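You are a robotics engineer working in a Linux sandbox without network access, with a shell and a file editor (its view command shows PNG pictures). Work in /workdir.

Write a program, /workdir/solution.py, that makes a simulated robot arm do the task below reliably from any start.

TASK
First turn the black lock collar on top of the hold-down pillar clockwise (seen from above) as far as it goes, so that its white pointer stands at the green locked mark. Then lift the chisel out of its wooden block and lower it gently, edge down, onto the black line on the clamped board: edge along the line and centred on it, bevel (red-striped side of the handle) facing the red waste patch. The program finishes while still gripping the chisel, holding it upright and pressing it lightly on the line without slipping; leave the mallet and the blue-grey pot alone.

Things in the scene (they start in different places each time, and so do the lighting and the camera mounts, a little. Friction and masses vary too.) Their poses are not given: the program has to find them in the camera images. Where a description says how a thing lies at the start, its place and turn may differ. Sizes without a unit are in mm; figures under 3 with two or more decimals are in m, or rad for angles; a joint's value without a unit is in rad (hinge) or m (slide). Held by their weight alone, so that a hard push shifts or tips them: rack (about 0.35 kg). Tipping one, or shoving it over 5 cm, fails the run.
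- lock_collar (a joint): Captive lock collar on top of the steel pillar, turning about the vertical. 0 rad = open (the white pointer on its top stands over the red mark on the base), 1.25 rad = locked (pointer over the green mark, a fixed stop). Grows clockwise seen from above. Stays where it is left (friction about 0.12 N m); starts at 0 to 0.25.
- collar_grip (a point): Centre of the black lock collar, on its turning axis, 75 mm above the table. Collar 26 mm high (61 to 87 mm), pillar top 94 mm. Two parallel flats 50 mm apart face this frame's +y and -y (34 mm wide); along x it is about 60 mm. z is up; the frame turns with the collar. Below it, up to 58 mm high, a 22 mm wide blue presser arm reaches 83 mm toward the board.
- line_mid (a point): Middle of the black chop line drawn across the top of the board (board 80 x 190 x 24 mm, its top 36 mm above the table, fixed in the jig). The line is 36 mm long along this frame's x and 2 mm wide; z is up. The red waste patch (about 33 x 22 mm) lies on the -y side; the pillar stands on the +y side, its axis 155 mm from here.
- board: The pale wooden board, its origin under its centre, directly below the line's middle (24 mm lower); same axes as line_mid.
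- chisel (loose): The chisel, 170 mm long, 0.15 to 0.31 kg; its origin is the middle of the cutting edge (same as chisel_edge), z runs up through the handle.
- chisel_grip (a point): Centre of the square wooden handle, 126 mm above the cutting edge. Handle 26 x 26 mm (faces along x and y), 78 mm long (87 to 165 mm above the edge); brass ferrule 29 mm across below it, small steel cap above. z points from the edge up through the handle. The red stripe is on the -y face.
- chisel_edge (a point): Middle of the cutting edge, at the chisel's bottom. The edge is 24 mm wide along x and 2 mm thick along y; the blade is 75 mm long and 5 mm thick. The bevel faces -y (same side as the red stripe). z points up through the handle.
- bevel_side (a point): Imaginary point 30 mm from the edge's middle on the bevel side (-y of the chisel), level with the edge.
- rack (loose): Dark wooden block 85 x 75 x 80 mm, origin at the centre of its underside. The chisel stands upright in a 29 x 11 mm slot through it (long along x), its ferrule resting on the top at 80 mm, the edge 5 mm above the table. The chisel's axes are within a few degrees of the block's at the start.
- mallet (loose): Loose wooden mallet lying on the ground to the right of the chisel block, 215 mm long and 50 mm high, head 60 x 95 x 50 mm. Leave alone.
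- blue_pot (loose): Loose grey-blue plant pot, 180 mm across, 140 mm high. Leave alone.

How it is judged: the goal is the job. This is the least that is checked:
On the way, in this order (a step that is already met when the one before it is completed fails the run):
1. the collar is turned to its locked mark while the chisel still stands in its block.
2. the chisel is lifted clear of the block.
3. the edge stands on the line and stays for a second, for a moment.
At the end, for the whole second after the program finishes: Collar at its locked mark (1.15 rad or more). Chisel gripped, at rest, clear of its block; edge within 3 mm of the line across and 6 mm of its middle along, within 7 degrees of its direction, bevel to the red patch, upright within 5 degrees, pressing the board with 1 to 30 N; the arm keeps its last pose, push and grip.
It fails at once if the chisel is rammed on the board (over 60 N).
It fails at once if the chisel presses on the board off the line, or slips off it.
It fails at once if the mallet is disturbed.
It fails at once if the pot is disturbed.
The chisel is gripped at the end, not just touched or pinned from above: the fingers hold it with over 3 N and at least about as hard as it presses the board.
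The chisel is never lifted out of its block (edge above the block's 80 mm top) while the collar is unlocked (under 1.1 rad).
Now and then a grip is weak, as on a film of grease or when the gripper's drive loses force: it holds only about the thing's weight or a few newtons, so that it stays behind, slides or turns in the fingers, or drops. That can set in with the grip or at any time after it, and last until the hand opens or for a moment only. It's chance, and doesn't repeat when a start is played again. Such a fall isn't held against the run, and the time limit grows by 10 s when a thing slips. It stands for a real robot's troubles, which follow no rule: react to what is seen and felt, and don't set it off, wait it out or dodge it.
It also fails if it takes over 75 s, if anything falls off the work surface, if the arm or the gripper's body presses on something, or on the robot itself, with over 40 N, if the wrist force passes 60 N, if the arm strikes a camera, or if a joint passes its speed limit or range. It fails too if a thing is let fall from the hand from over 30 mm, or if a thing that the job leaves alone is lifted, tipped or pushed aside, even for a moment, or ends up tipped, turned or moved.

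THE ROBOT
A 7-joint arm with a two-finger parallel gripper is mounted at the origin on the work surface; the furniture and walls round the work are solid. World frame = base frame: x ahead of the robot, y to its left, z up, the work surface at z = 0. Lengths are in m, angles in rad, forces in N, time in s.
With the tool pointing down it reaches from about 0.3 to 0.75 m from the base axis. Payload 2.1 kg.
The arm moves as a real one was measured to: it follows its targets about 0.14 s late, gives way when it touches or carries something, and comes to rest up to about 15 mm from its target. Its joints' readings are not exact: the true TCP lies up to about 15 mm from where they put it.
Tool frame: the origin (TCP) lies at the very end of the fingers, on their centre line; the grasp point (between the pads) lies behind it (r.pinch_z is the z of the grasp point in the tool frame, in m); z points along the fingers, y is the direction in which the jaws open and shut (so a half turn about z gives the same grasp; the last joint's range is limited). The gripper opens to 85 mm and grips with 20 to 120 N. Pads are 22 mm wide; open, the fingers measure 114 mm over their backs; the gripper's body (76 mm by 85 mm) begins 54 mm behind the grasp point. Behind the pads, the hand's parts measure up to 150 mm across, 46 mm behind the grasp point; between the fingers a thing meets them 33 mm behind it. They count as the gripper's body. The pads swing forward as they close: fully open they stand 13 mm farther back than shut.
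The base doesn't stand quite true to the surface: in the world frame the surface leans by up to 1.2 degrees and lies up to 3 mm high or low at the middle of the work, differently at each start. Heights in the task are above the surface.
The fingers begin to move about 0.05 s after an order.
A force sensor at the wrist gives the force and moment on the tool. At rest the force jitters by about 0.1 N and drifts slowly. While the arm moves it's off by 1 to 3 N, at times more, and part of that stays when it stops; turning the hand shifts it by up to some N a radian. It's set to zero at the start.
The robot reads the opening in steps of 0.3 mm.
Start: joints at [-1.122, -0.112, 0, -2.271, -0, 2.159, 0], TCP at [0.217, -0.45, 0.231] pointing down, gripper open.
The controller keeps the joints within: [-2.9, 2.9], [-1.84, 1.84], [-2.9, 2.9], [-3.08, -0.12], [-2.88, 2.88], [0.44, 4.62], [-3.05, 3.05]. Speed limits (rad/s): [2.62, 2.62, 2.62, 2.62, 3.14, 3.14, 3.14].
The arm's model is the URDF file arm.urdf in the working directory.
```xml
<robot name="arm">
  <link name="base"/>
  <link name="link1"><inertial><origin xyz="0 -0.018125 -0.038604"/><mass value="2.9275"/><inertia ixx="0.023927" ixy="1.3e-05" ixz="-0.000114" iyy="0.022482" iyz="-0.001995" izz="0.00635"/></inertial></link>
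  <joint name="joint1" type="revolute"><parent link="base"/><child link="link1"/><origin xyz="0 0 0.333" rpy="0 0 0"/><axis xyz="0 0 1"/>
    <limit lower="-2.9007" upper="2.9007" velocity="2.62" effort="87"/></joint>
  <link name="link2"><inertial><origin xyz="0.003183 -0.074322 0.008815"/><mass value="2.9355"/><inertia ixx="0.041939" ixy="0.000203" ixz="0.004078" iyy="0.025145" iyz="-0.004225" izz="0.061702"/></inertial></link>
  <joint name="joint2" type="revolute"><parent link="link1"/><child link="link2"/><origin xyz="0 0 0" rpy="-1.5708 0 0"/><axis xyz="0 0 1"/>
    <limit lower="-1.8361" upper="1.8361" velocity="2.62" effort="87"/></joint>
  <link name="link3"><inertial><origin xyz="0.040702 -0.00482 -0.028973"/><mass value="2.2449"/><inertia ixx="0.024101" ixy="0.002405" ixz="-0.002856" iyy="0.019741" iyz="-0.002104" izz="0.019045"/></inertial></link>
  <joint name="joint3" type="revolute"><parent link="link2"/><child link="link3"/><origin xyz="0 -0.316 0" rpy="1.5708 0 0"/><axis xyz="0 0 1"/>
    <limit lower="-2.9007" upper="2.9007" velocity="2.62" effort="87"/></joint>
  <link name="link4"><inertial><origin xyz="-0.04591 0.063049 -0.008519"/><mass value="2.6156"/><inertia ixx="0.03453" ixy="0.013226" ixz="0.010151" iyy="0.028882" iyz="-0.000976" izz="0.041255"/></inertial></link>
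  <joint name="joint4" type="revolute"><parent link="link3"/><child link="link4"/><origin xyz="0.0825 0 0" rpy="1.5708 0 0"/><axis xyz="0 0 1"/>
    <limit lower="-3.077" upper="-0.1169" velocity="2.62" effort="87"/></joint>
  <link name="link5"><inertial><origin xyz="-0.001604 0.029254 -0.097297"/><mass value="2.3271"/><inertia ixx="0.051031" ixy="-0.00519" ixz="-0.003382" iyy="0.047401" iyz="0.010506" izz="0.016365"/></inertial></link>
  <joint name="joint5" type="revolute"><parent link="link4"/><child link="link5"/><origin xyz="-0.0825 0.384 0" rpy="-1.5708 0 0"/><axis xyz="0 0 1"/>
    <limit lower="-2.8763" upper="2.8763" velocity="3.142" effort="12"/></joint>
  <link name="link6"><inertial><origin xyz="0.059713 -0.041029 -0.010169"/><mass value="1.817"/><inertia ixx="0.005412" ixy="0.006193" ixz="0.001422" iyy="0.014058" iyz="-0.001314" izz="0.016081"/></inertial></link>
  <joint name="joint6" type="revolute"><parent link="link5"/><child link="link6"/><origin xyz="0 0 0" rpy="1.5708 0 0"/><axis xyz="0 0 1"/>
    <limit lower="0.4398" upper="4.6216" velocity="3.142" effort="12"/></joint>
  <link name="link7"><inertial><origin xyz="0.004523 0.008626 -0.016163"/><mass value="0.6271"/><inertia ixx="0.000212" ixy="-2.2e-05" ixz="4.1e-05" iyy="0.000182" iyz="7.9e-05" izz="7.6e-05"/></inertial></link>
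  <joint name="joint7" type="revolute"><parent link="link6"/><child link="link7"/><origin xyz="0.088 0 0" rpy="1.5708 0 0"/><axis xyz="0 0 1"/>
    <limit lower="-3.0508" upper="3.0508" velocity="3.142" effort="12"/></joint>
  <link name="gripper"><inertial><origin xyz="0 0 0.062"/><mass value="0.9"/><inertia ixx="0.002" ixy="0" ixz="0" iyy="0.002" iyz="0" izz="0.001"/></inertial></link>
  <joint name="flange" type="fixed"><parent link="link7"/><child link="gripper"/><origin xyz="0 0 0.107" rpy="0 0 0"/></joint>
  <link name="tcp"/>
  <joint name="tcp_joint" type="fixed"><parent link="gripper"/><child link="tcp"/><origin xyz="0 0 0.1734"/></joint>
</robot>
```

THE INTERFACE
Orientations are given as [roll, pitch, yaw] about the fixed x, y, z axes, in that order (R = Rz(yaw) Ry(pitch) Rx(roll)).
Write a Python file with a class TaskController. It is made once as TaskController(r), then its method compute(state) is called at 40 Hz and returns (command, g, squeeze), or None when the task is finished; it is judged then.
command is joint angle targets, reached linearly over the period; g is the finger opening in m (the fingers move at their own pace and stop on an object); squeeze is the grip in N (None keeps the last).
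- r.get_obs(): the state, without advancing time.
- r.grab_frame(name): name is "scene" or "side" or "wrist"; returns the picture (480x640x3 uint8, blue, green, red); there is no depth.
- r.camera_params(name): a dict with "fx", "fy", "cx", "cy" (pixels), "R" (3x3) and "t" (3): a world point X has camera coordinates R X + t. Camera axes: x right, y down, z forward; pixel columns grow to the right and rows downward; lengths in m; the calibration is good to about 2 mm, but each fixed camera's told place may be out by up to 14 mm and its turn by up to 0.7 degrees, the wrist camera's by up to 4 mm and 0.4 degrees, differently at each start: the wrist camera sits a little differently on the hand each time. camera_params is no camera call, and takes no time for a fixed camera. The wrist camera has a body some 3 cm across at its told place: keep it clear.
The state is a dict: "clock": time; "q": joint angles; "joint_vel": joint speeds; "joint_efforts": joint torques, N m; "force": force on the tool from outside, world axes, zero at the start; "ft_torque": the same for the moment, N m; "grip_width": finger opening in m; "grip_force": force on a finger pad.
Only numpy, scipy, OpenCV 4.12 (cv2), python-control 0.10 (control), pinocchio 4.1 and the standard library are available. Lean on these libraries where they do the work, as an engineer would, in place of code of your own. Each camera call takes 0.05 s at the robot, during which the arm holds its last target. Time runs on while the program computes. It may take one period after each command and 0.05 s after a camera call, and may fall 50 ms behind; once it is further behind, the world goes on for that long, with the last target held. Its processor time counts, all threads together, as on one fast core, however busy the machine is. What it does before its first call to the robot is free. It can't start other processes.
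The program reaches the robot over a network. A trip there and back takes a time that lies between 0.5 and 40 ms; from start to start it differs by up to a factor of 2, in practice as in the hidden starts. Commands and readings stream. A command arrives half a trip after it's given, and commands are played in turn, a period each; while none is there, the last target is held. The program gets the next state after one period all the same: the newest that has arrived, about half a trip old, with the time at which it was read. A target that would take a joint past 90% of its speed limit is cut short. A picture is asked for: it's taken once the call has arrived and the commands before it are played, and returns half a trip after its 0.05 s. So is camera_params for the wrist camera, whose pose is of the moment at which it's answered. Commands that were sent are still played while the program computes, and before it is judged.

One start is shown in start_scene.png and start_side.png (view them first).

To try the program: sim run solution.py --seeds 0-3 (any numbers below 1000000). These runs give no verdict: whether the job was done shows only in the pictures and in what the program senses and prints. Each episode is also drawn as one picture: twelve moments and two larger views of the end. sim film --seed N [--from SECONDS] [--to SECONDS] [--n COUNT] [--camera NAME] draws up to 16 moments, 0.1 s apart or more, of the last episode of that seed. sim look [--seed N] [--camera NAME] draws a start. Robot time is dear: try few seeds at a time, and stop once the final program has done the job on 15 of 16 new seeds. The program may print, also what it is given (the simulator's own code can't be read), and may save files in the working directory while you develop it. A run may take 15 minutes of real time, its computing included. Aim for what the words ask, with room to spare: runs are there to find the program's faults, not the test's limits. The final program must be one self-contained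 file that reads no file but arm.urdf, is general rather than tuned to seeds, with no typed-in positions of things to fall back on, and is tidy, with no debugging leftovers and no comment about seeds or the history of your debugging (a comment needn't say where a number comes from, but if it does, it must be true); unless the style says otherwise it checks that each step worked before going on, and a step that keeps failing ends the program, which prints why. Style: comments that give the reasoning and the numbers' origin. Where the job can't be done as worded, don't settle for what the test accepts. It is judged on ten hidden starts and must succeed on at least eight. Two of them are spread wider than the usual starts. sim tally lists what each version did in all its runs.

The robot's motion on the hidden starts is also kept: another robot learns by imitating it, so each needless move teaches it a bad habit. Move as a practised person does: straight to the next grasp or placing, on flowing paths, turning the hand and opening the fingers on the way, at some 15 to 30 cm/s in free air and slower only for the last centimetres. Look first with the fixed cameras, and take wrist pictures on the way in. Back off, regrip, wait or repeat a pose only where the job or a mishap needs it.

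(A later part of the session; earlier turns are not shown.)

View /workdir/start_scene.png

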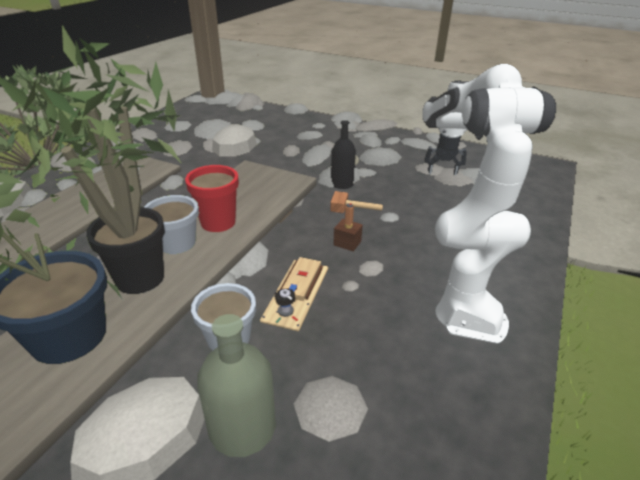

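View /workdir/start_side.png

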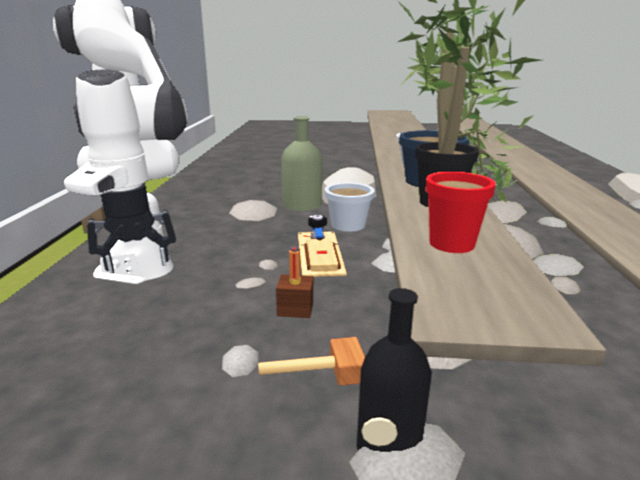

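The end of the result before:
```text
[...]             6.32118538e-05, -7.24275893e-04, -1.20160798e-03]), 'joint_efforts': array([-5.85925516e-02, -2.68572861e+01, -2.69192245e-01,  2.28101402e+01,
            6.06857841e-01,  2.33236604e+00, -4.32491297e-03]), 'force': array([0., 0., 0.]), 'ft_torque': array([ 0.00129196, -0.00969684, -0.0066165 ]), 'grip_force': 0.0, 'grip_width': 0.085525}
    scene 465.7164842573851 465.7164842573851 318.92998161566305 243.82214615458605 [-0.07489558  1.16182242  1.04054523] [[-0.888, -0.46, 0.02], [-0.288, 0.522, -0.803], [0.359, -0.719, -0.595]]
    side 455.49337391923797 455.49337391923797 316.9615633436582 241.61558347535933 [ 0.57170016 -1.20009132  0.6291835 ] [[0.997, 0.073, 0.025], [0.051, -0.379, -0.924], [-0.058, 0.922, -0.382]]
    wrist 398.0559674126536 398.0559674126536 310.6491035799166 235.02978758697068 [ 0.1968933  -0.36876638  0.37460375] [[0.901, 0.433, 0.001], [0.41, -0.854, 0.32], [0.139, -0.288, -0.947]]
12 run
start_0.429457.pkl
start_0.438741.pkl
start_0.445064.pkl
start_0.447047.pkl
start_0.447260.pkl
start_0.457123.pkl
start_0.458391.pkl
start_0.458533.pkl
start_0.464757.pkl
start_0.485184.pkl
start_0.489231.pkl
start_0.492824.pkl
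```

```bash
cd /workdir; cat > dev/mont.py <<'E'
import pickle,glob,cv2,numpy as np
tags="0.429457 0.489231 0.445064 0.458391 0.458533 0.485184 0.492824 0.447047 0.464757 0.438741 0.457123 0.447260".split()
D=[pickle.load(open(f'data/start_{t}.pkl','rb')) for t in tags]
for i,d in enumerate(D): pickle.dump(d,open(f'data/s{i}.pkl','wb'))
for n,(x,y,w,h) in dict(scene=(190,160,240,220),side=(200,180,240,220)).items():
    ims=[cv2.resize(d[n][0][y:y+h,x:x+w],None,fx=2,fy=2,interpolation=cv2.INTER_CUBIC) for d in D]
    cv2.imwrite(f'pics/m_{n}.png',np.vstack([np.hstack(ims[i:i+4]) for i in (0,4,8)]))
E
python3 dev/mont.py
```

View /workdir/pics/m_scene.png

View /workdir/pics/m_side.png

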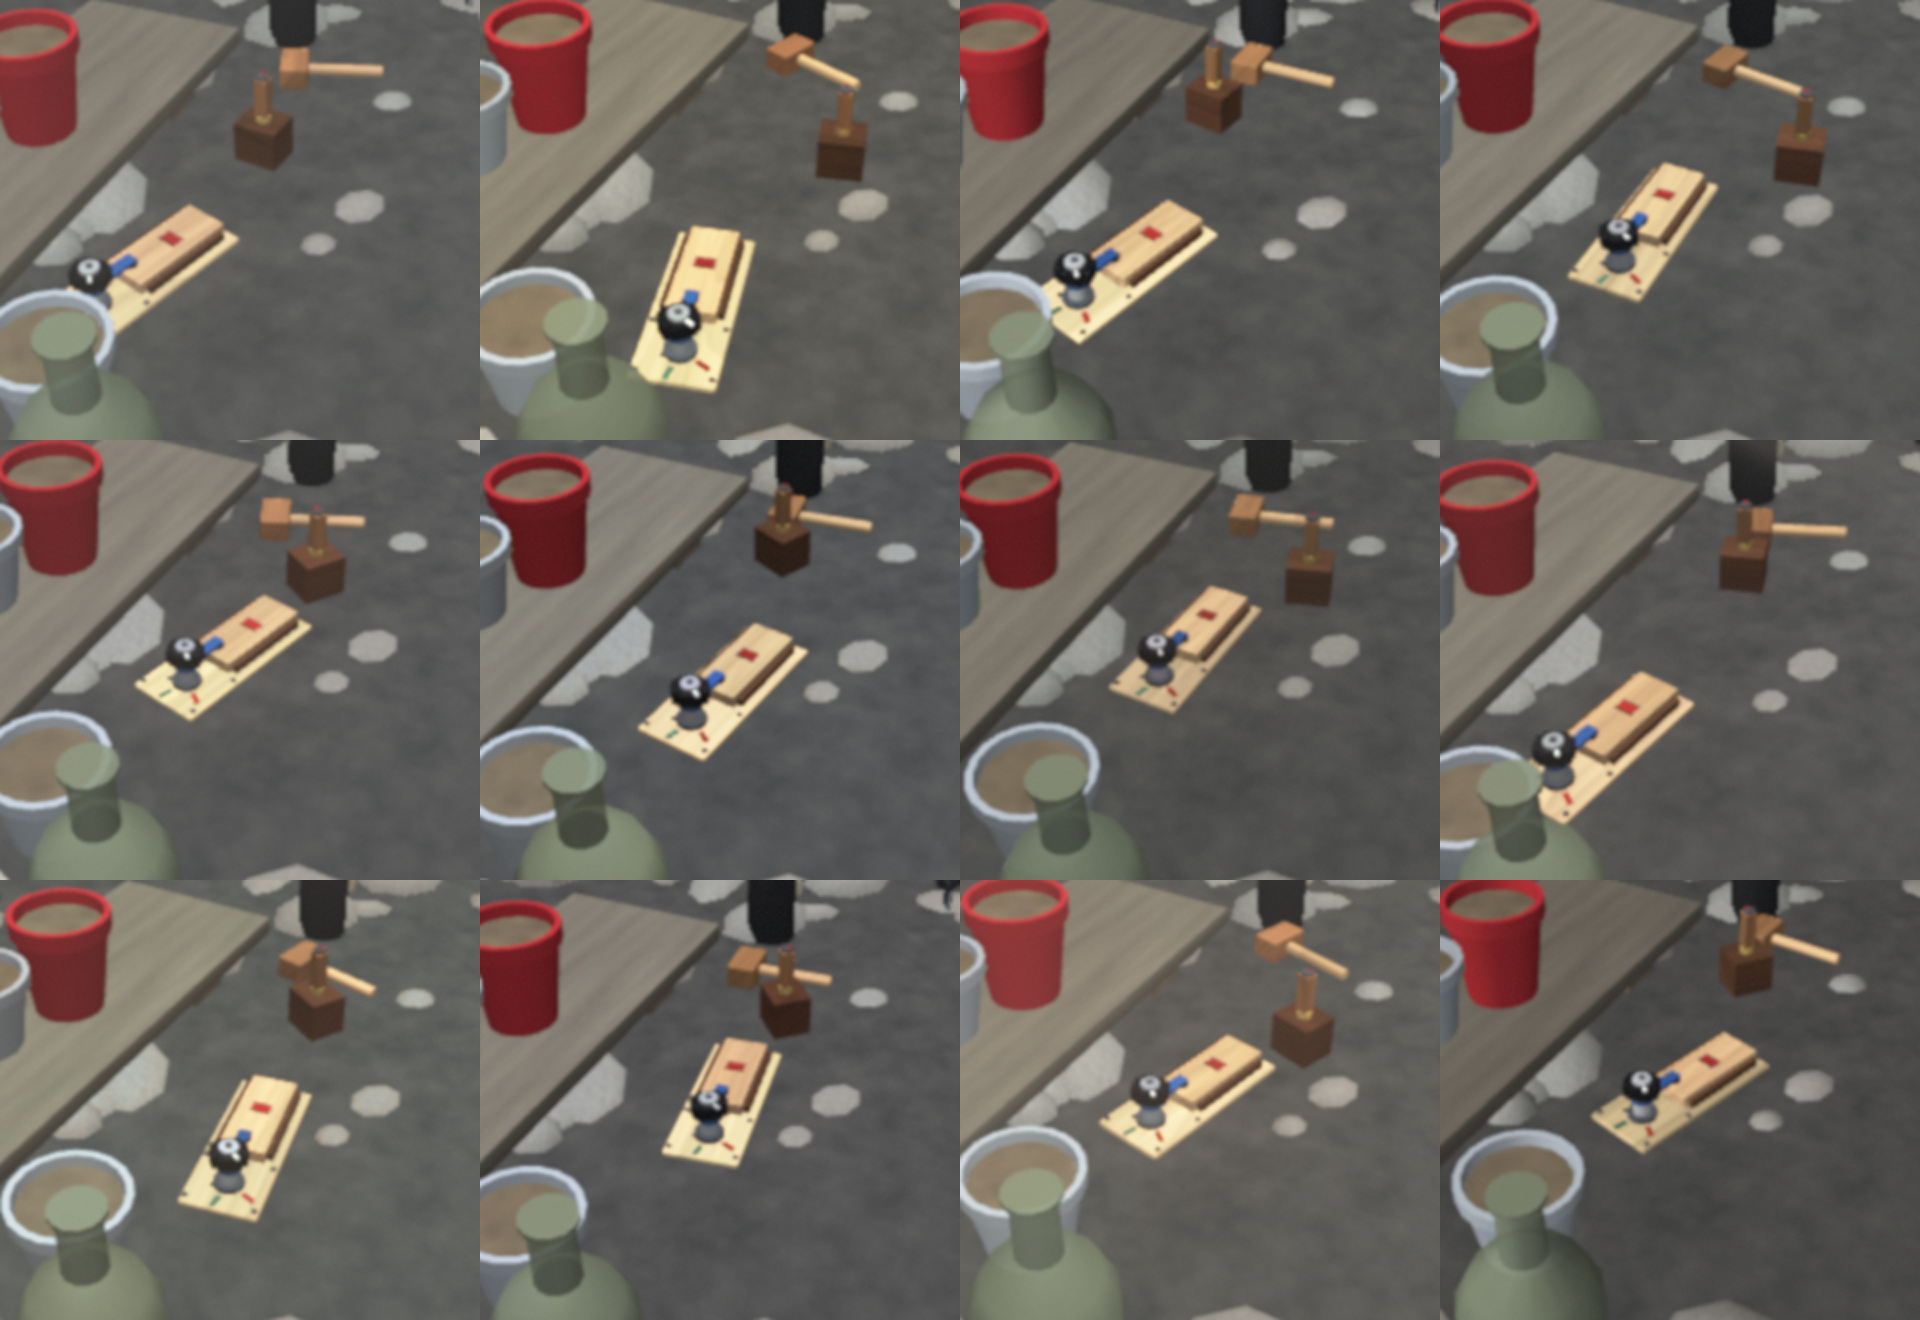

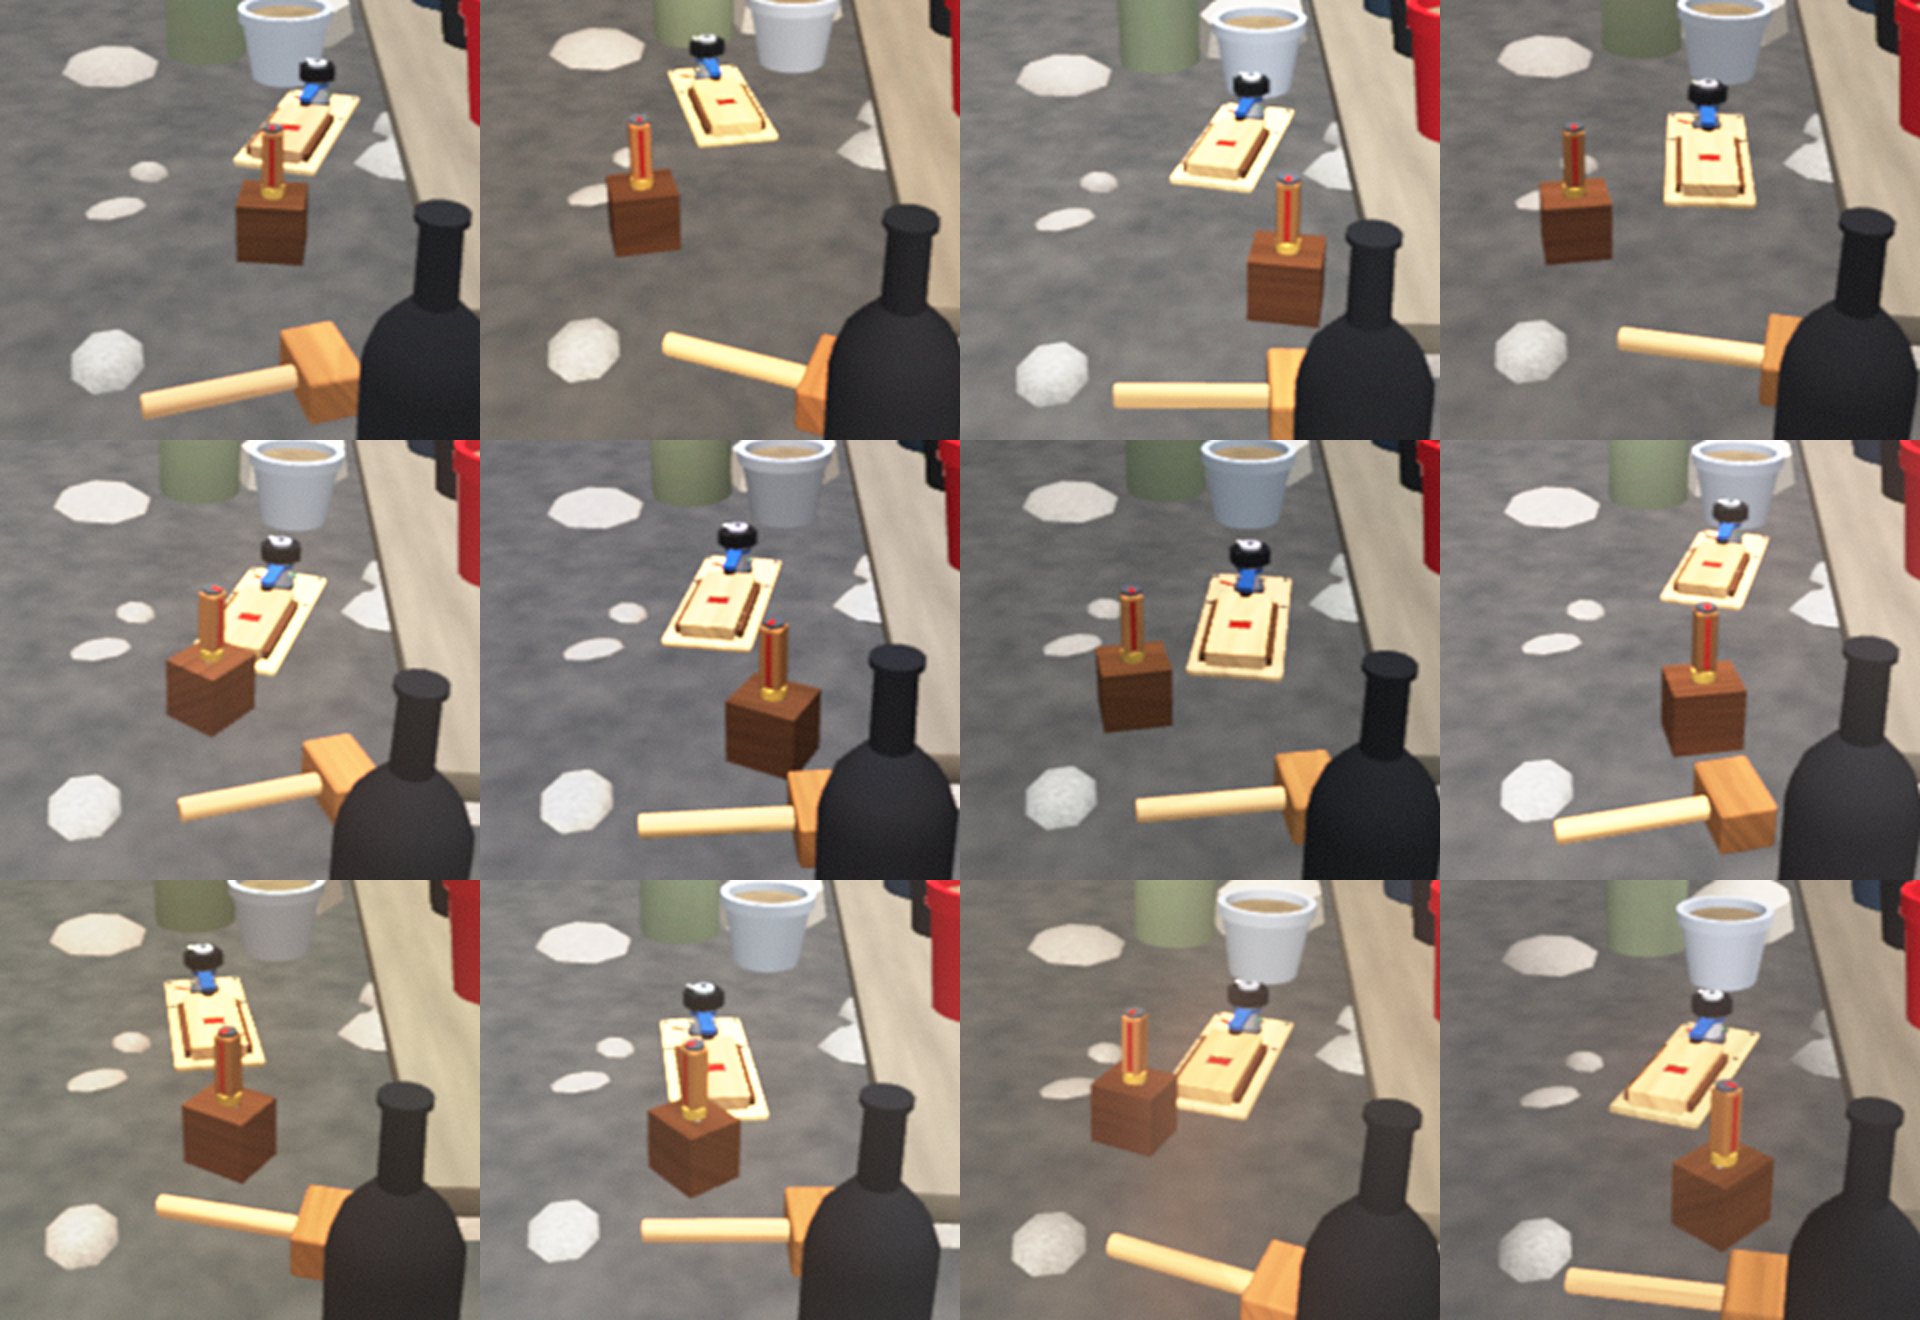

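```bash
cd /workdir; cat > dev/rect.py <<'E'
import pickle,cv2,numpy as np
def rect(img,c,z,x0=0.2,x1=0.85,y0=-0.5,y1=0.65,s=0.002):
    K=np.array([[c['fx'],0,c['cx']],[0,c['fy'],c['cy']],[0,0,1]]);R=np.array(c['R']);t=np.array(c['t'])
    A=np.array([[s,0,x0],[0,-s,y1],[0,0,z]])
    H=K@(R@A+np.outer(t,[0,0,1]))
    return cv2.warpPerspective(img,H,(int((x1-x0)/s),int((y1-y0)/s)),flags=cv2.WARP_INVERSE_MAP|cv2.INTER_CUBIC)
ims=[]
for i in range(12):
    d=pickle.load(open(f'data/s{i}.pkl','rb'))
    im=rect(*d['scene'],0.036)
    for x in range(0,325,50): cv2.line(im,(x,0),(x,6),(0,255,0))
    for y in range(25,575,50): cv2.line(im,(0,y),(6,y),(0,255,0))
    ims.append(im)
cv2.imwrite('pics/r.png',np.vstack([np.hstack(ims[:6]),np.hstack(ims[6:])]))
E
python3 dev/rect.py
```

View /workdir/pics/r.png

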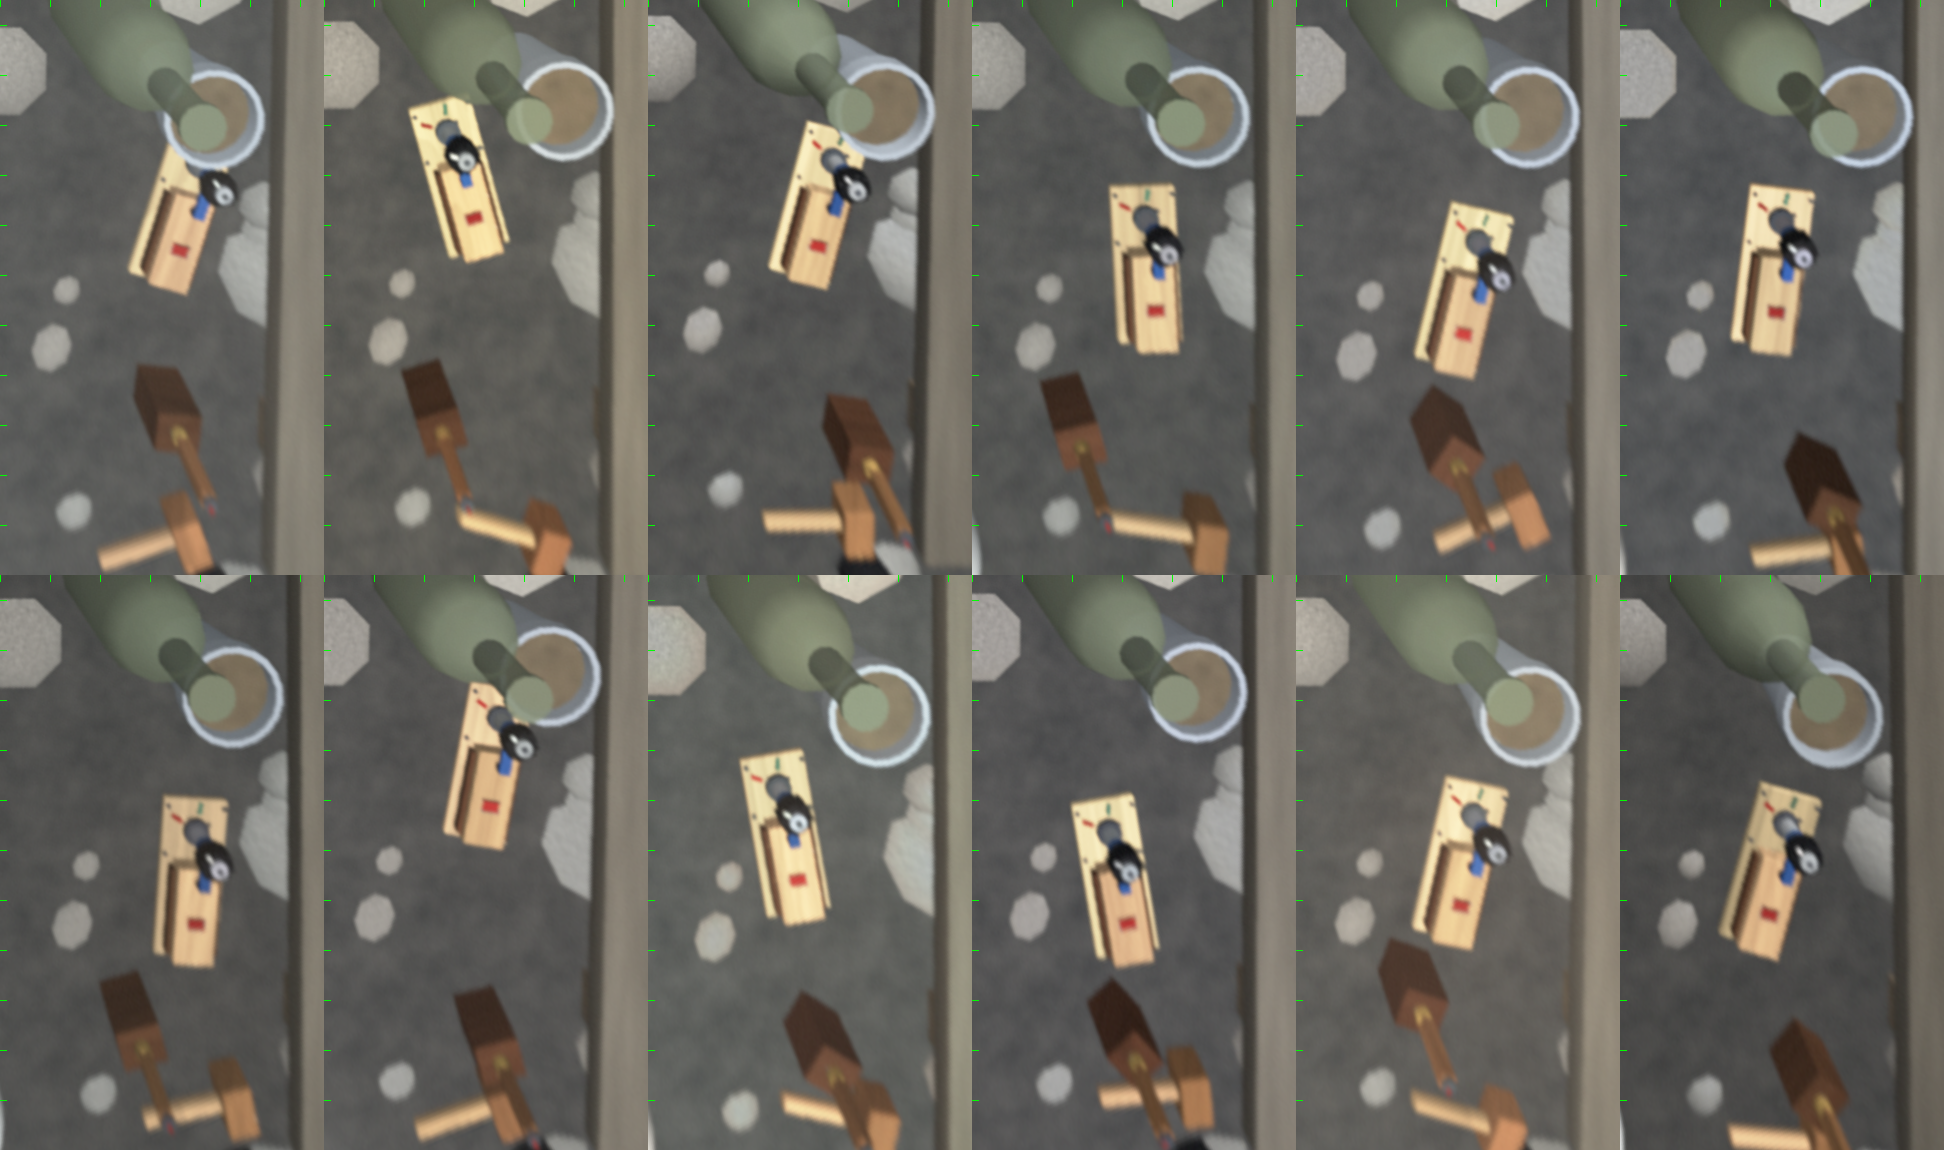

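```bash
cd /workdir; cat > dev/base.py <<'E'
import numpy as np, pickle, cv2, pinocchio as pin
from scipy.spatial.transform import Rotation as Rot
DT=0.025
def Rz(a): c,s=np.cos(a),np.sin(a); return np.array([[c,-s,0],[s,c,0],[0,0,1.]])
DOWN=np.diag([1.,-1,-1])
class Arm:
    def __init__(s):
        s.m=pin.buildModelFromUrdf('arm.urdf'); s.d=s.m.createData(); s.f=s.m.getFrameId('tcp')
    def fk(s,q):
        pin.framesForwardKinematics(s.m,s.d,np.asarray(q)); return s.d.oMf[s.f].homogeneous.copy()
    def ik(s,p,R,q):
        q=q.copy()
        for _ in range(3):
            T=s.fk(q); J=pin.computeFrameJacobian(s.m,s.d,q,s.f,pin.LOCAL_WORLD_ALIGNED)
            e=np.r_[p-T[:3,3],pin.log3(R@T[:3,:3].T)]
            i=[0,1,3,4,5,6]; q[i]+=np.linalg.solve(J[:,i],e)
        return q
class Base:
    def __init__(s,r):
        s.r=r; s.arm=Arm(); s.st=r.get_obs(); s.q=np.array(s.st['q']); T=s.arm.fk(s.q)
        s.x=np.r_[T[:3,3],np.arctan2(T[1,0],T[0,0])]; s.g=0.085; s.sq=40; s.log=[]; s.pics=[]; s.gen=s.run()
        s.tag="%.6f"%abs(r.camera_params('scene')['t'][0])
    def move(s,x,T):
        x0=s.x.copy(); n=int(T/DT)
        for k in range(1,n+1):
            u=k/n; s.x=x0+(np.array(x)-x0)*u**3*(10-15*u+6*u*u); yield
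    def wait(s,T):
        for k in range(int(T/DT)): yield
    def snap(s,name,cam='wrist'):
        a=s.r.get_obs(); im=s.r.grab_frame(cam); b=s.r.get_obs(); c=s.r.camera_params(cam); d=s.r.get_obs()
        s.pics.append(dict(name=name,im=im,cam=c,a=a,b=b,d=d,x=s.x.copy()))
    def compute(s,st):
        s.st=st
        try: next(s.gen)
        except StopIteration:
            pickle.dump(dict(log=s.log,pics=s.pics),open('/workdir/data/%s_%s.pkl'%(s.NAME,s.tag),'wb')); return None
        s.q=s.arm.ik(s.x[:3],Rz(s.x[3])@DOWN,s.q)
        s.log.append((st,s.q.copy(),s.x.copy(),s.g))
        return s.q,s.g,s.sq
E
cat dev/base.py > dev/probe1.py; cat >> dev/probe1.py <<'E'
class TaskController(Base):
    NAME='p1'
    def run(s):
        L,P,C={'0.458391':((.568,.04),(.562,.195),(.397,-.18)),'0.485184':((.512,.04),(.532,.193),(.60,-.32))}[s.tag]
        s.snap('start')
        yield from s.move([*C,.30,0],1.6); s.snap('c30m'); yield from s.wait(.5); s.snap('c30')
        yield from s.move([*C,.21,0],.8); yield from s.wait(.4); s.snap('c21')
        yield from s.move([*L,.26,0],1.4); yield from s.wait(.4); s.snap('l26')
        yield from s.move([*L,.145,0],.8); yield from s.wait(.4); s.snap('l15')
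        yield from s.move([*P,.24,1.0],1.4); yield from s.wait(.4); s.snap('p24')
        yield from s.move([*P,.13,1.0],.8); yield from s.wait(.4); s.snap('p13'); s.snap('p13s','scene'); s.snap('p13d','side')
        s.g=.05; yield from s.wait(.6); s.snap('g50')
        s.g=.026; yield from s.wait(.6); s.snap('g26')
E
sim run dev/probe1.py --seeds 3; sim run dev/probe1.py --seeds 5
cat > dev/show.py <<'E'
import pickle,sys,cv2,numpy as np
d=pickle.load(open(sys.argv[1],'rb'))
ims=[cv2.putText(p['im'].copy(),p['name'],(5,20),0,.7,(0,255,0),2) for p in d['pics']]
while len(ims)%3: ims.append(ims[0]*0)
cv2.imwrite(sys.argv[2],np.vstack([np.hstack(ims[i:i+3]) for i in range(0,len(ims),3)]))
E
python3 dev/show.py data/p1_0.458391.pkl pics/a.png; python3 dev/show.py data/p1_0.485184.pkl pics/b.png
```

View /workdir/pics/a.png

View /workdir/pics/b.png

```text
seed 3: ran (12.32 s)
  peaks (forces smoothed over 0.04 s; joint_speed as a share of its limit): {'wrist_N': 1.69, 'joint_speed': 0.32}
seed 3 drawn, picture: /workdir/pics/film_13_3.png
1 run
seed 5: ran (12.32 s)
  peaks (forces smoothed over 0.04 s; joint_speed as a share of its limit): {'wrist_N': 2.06, 'joint_speed': 0.41}
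seed 5 drawn, picture: /workdir/pics/film_14_5.png
1 run
```

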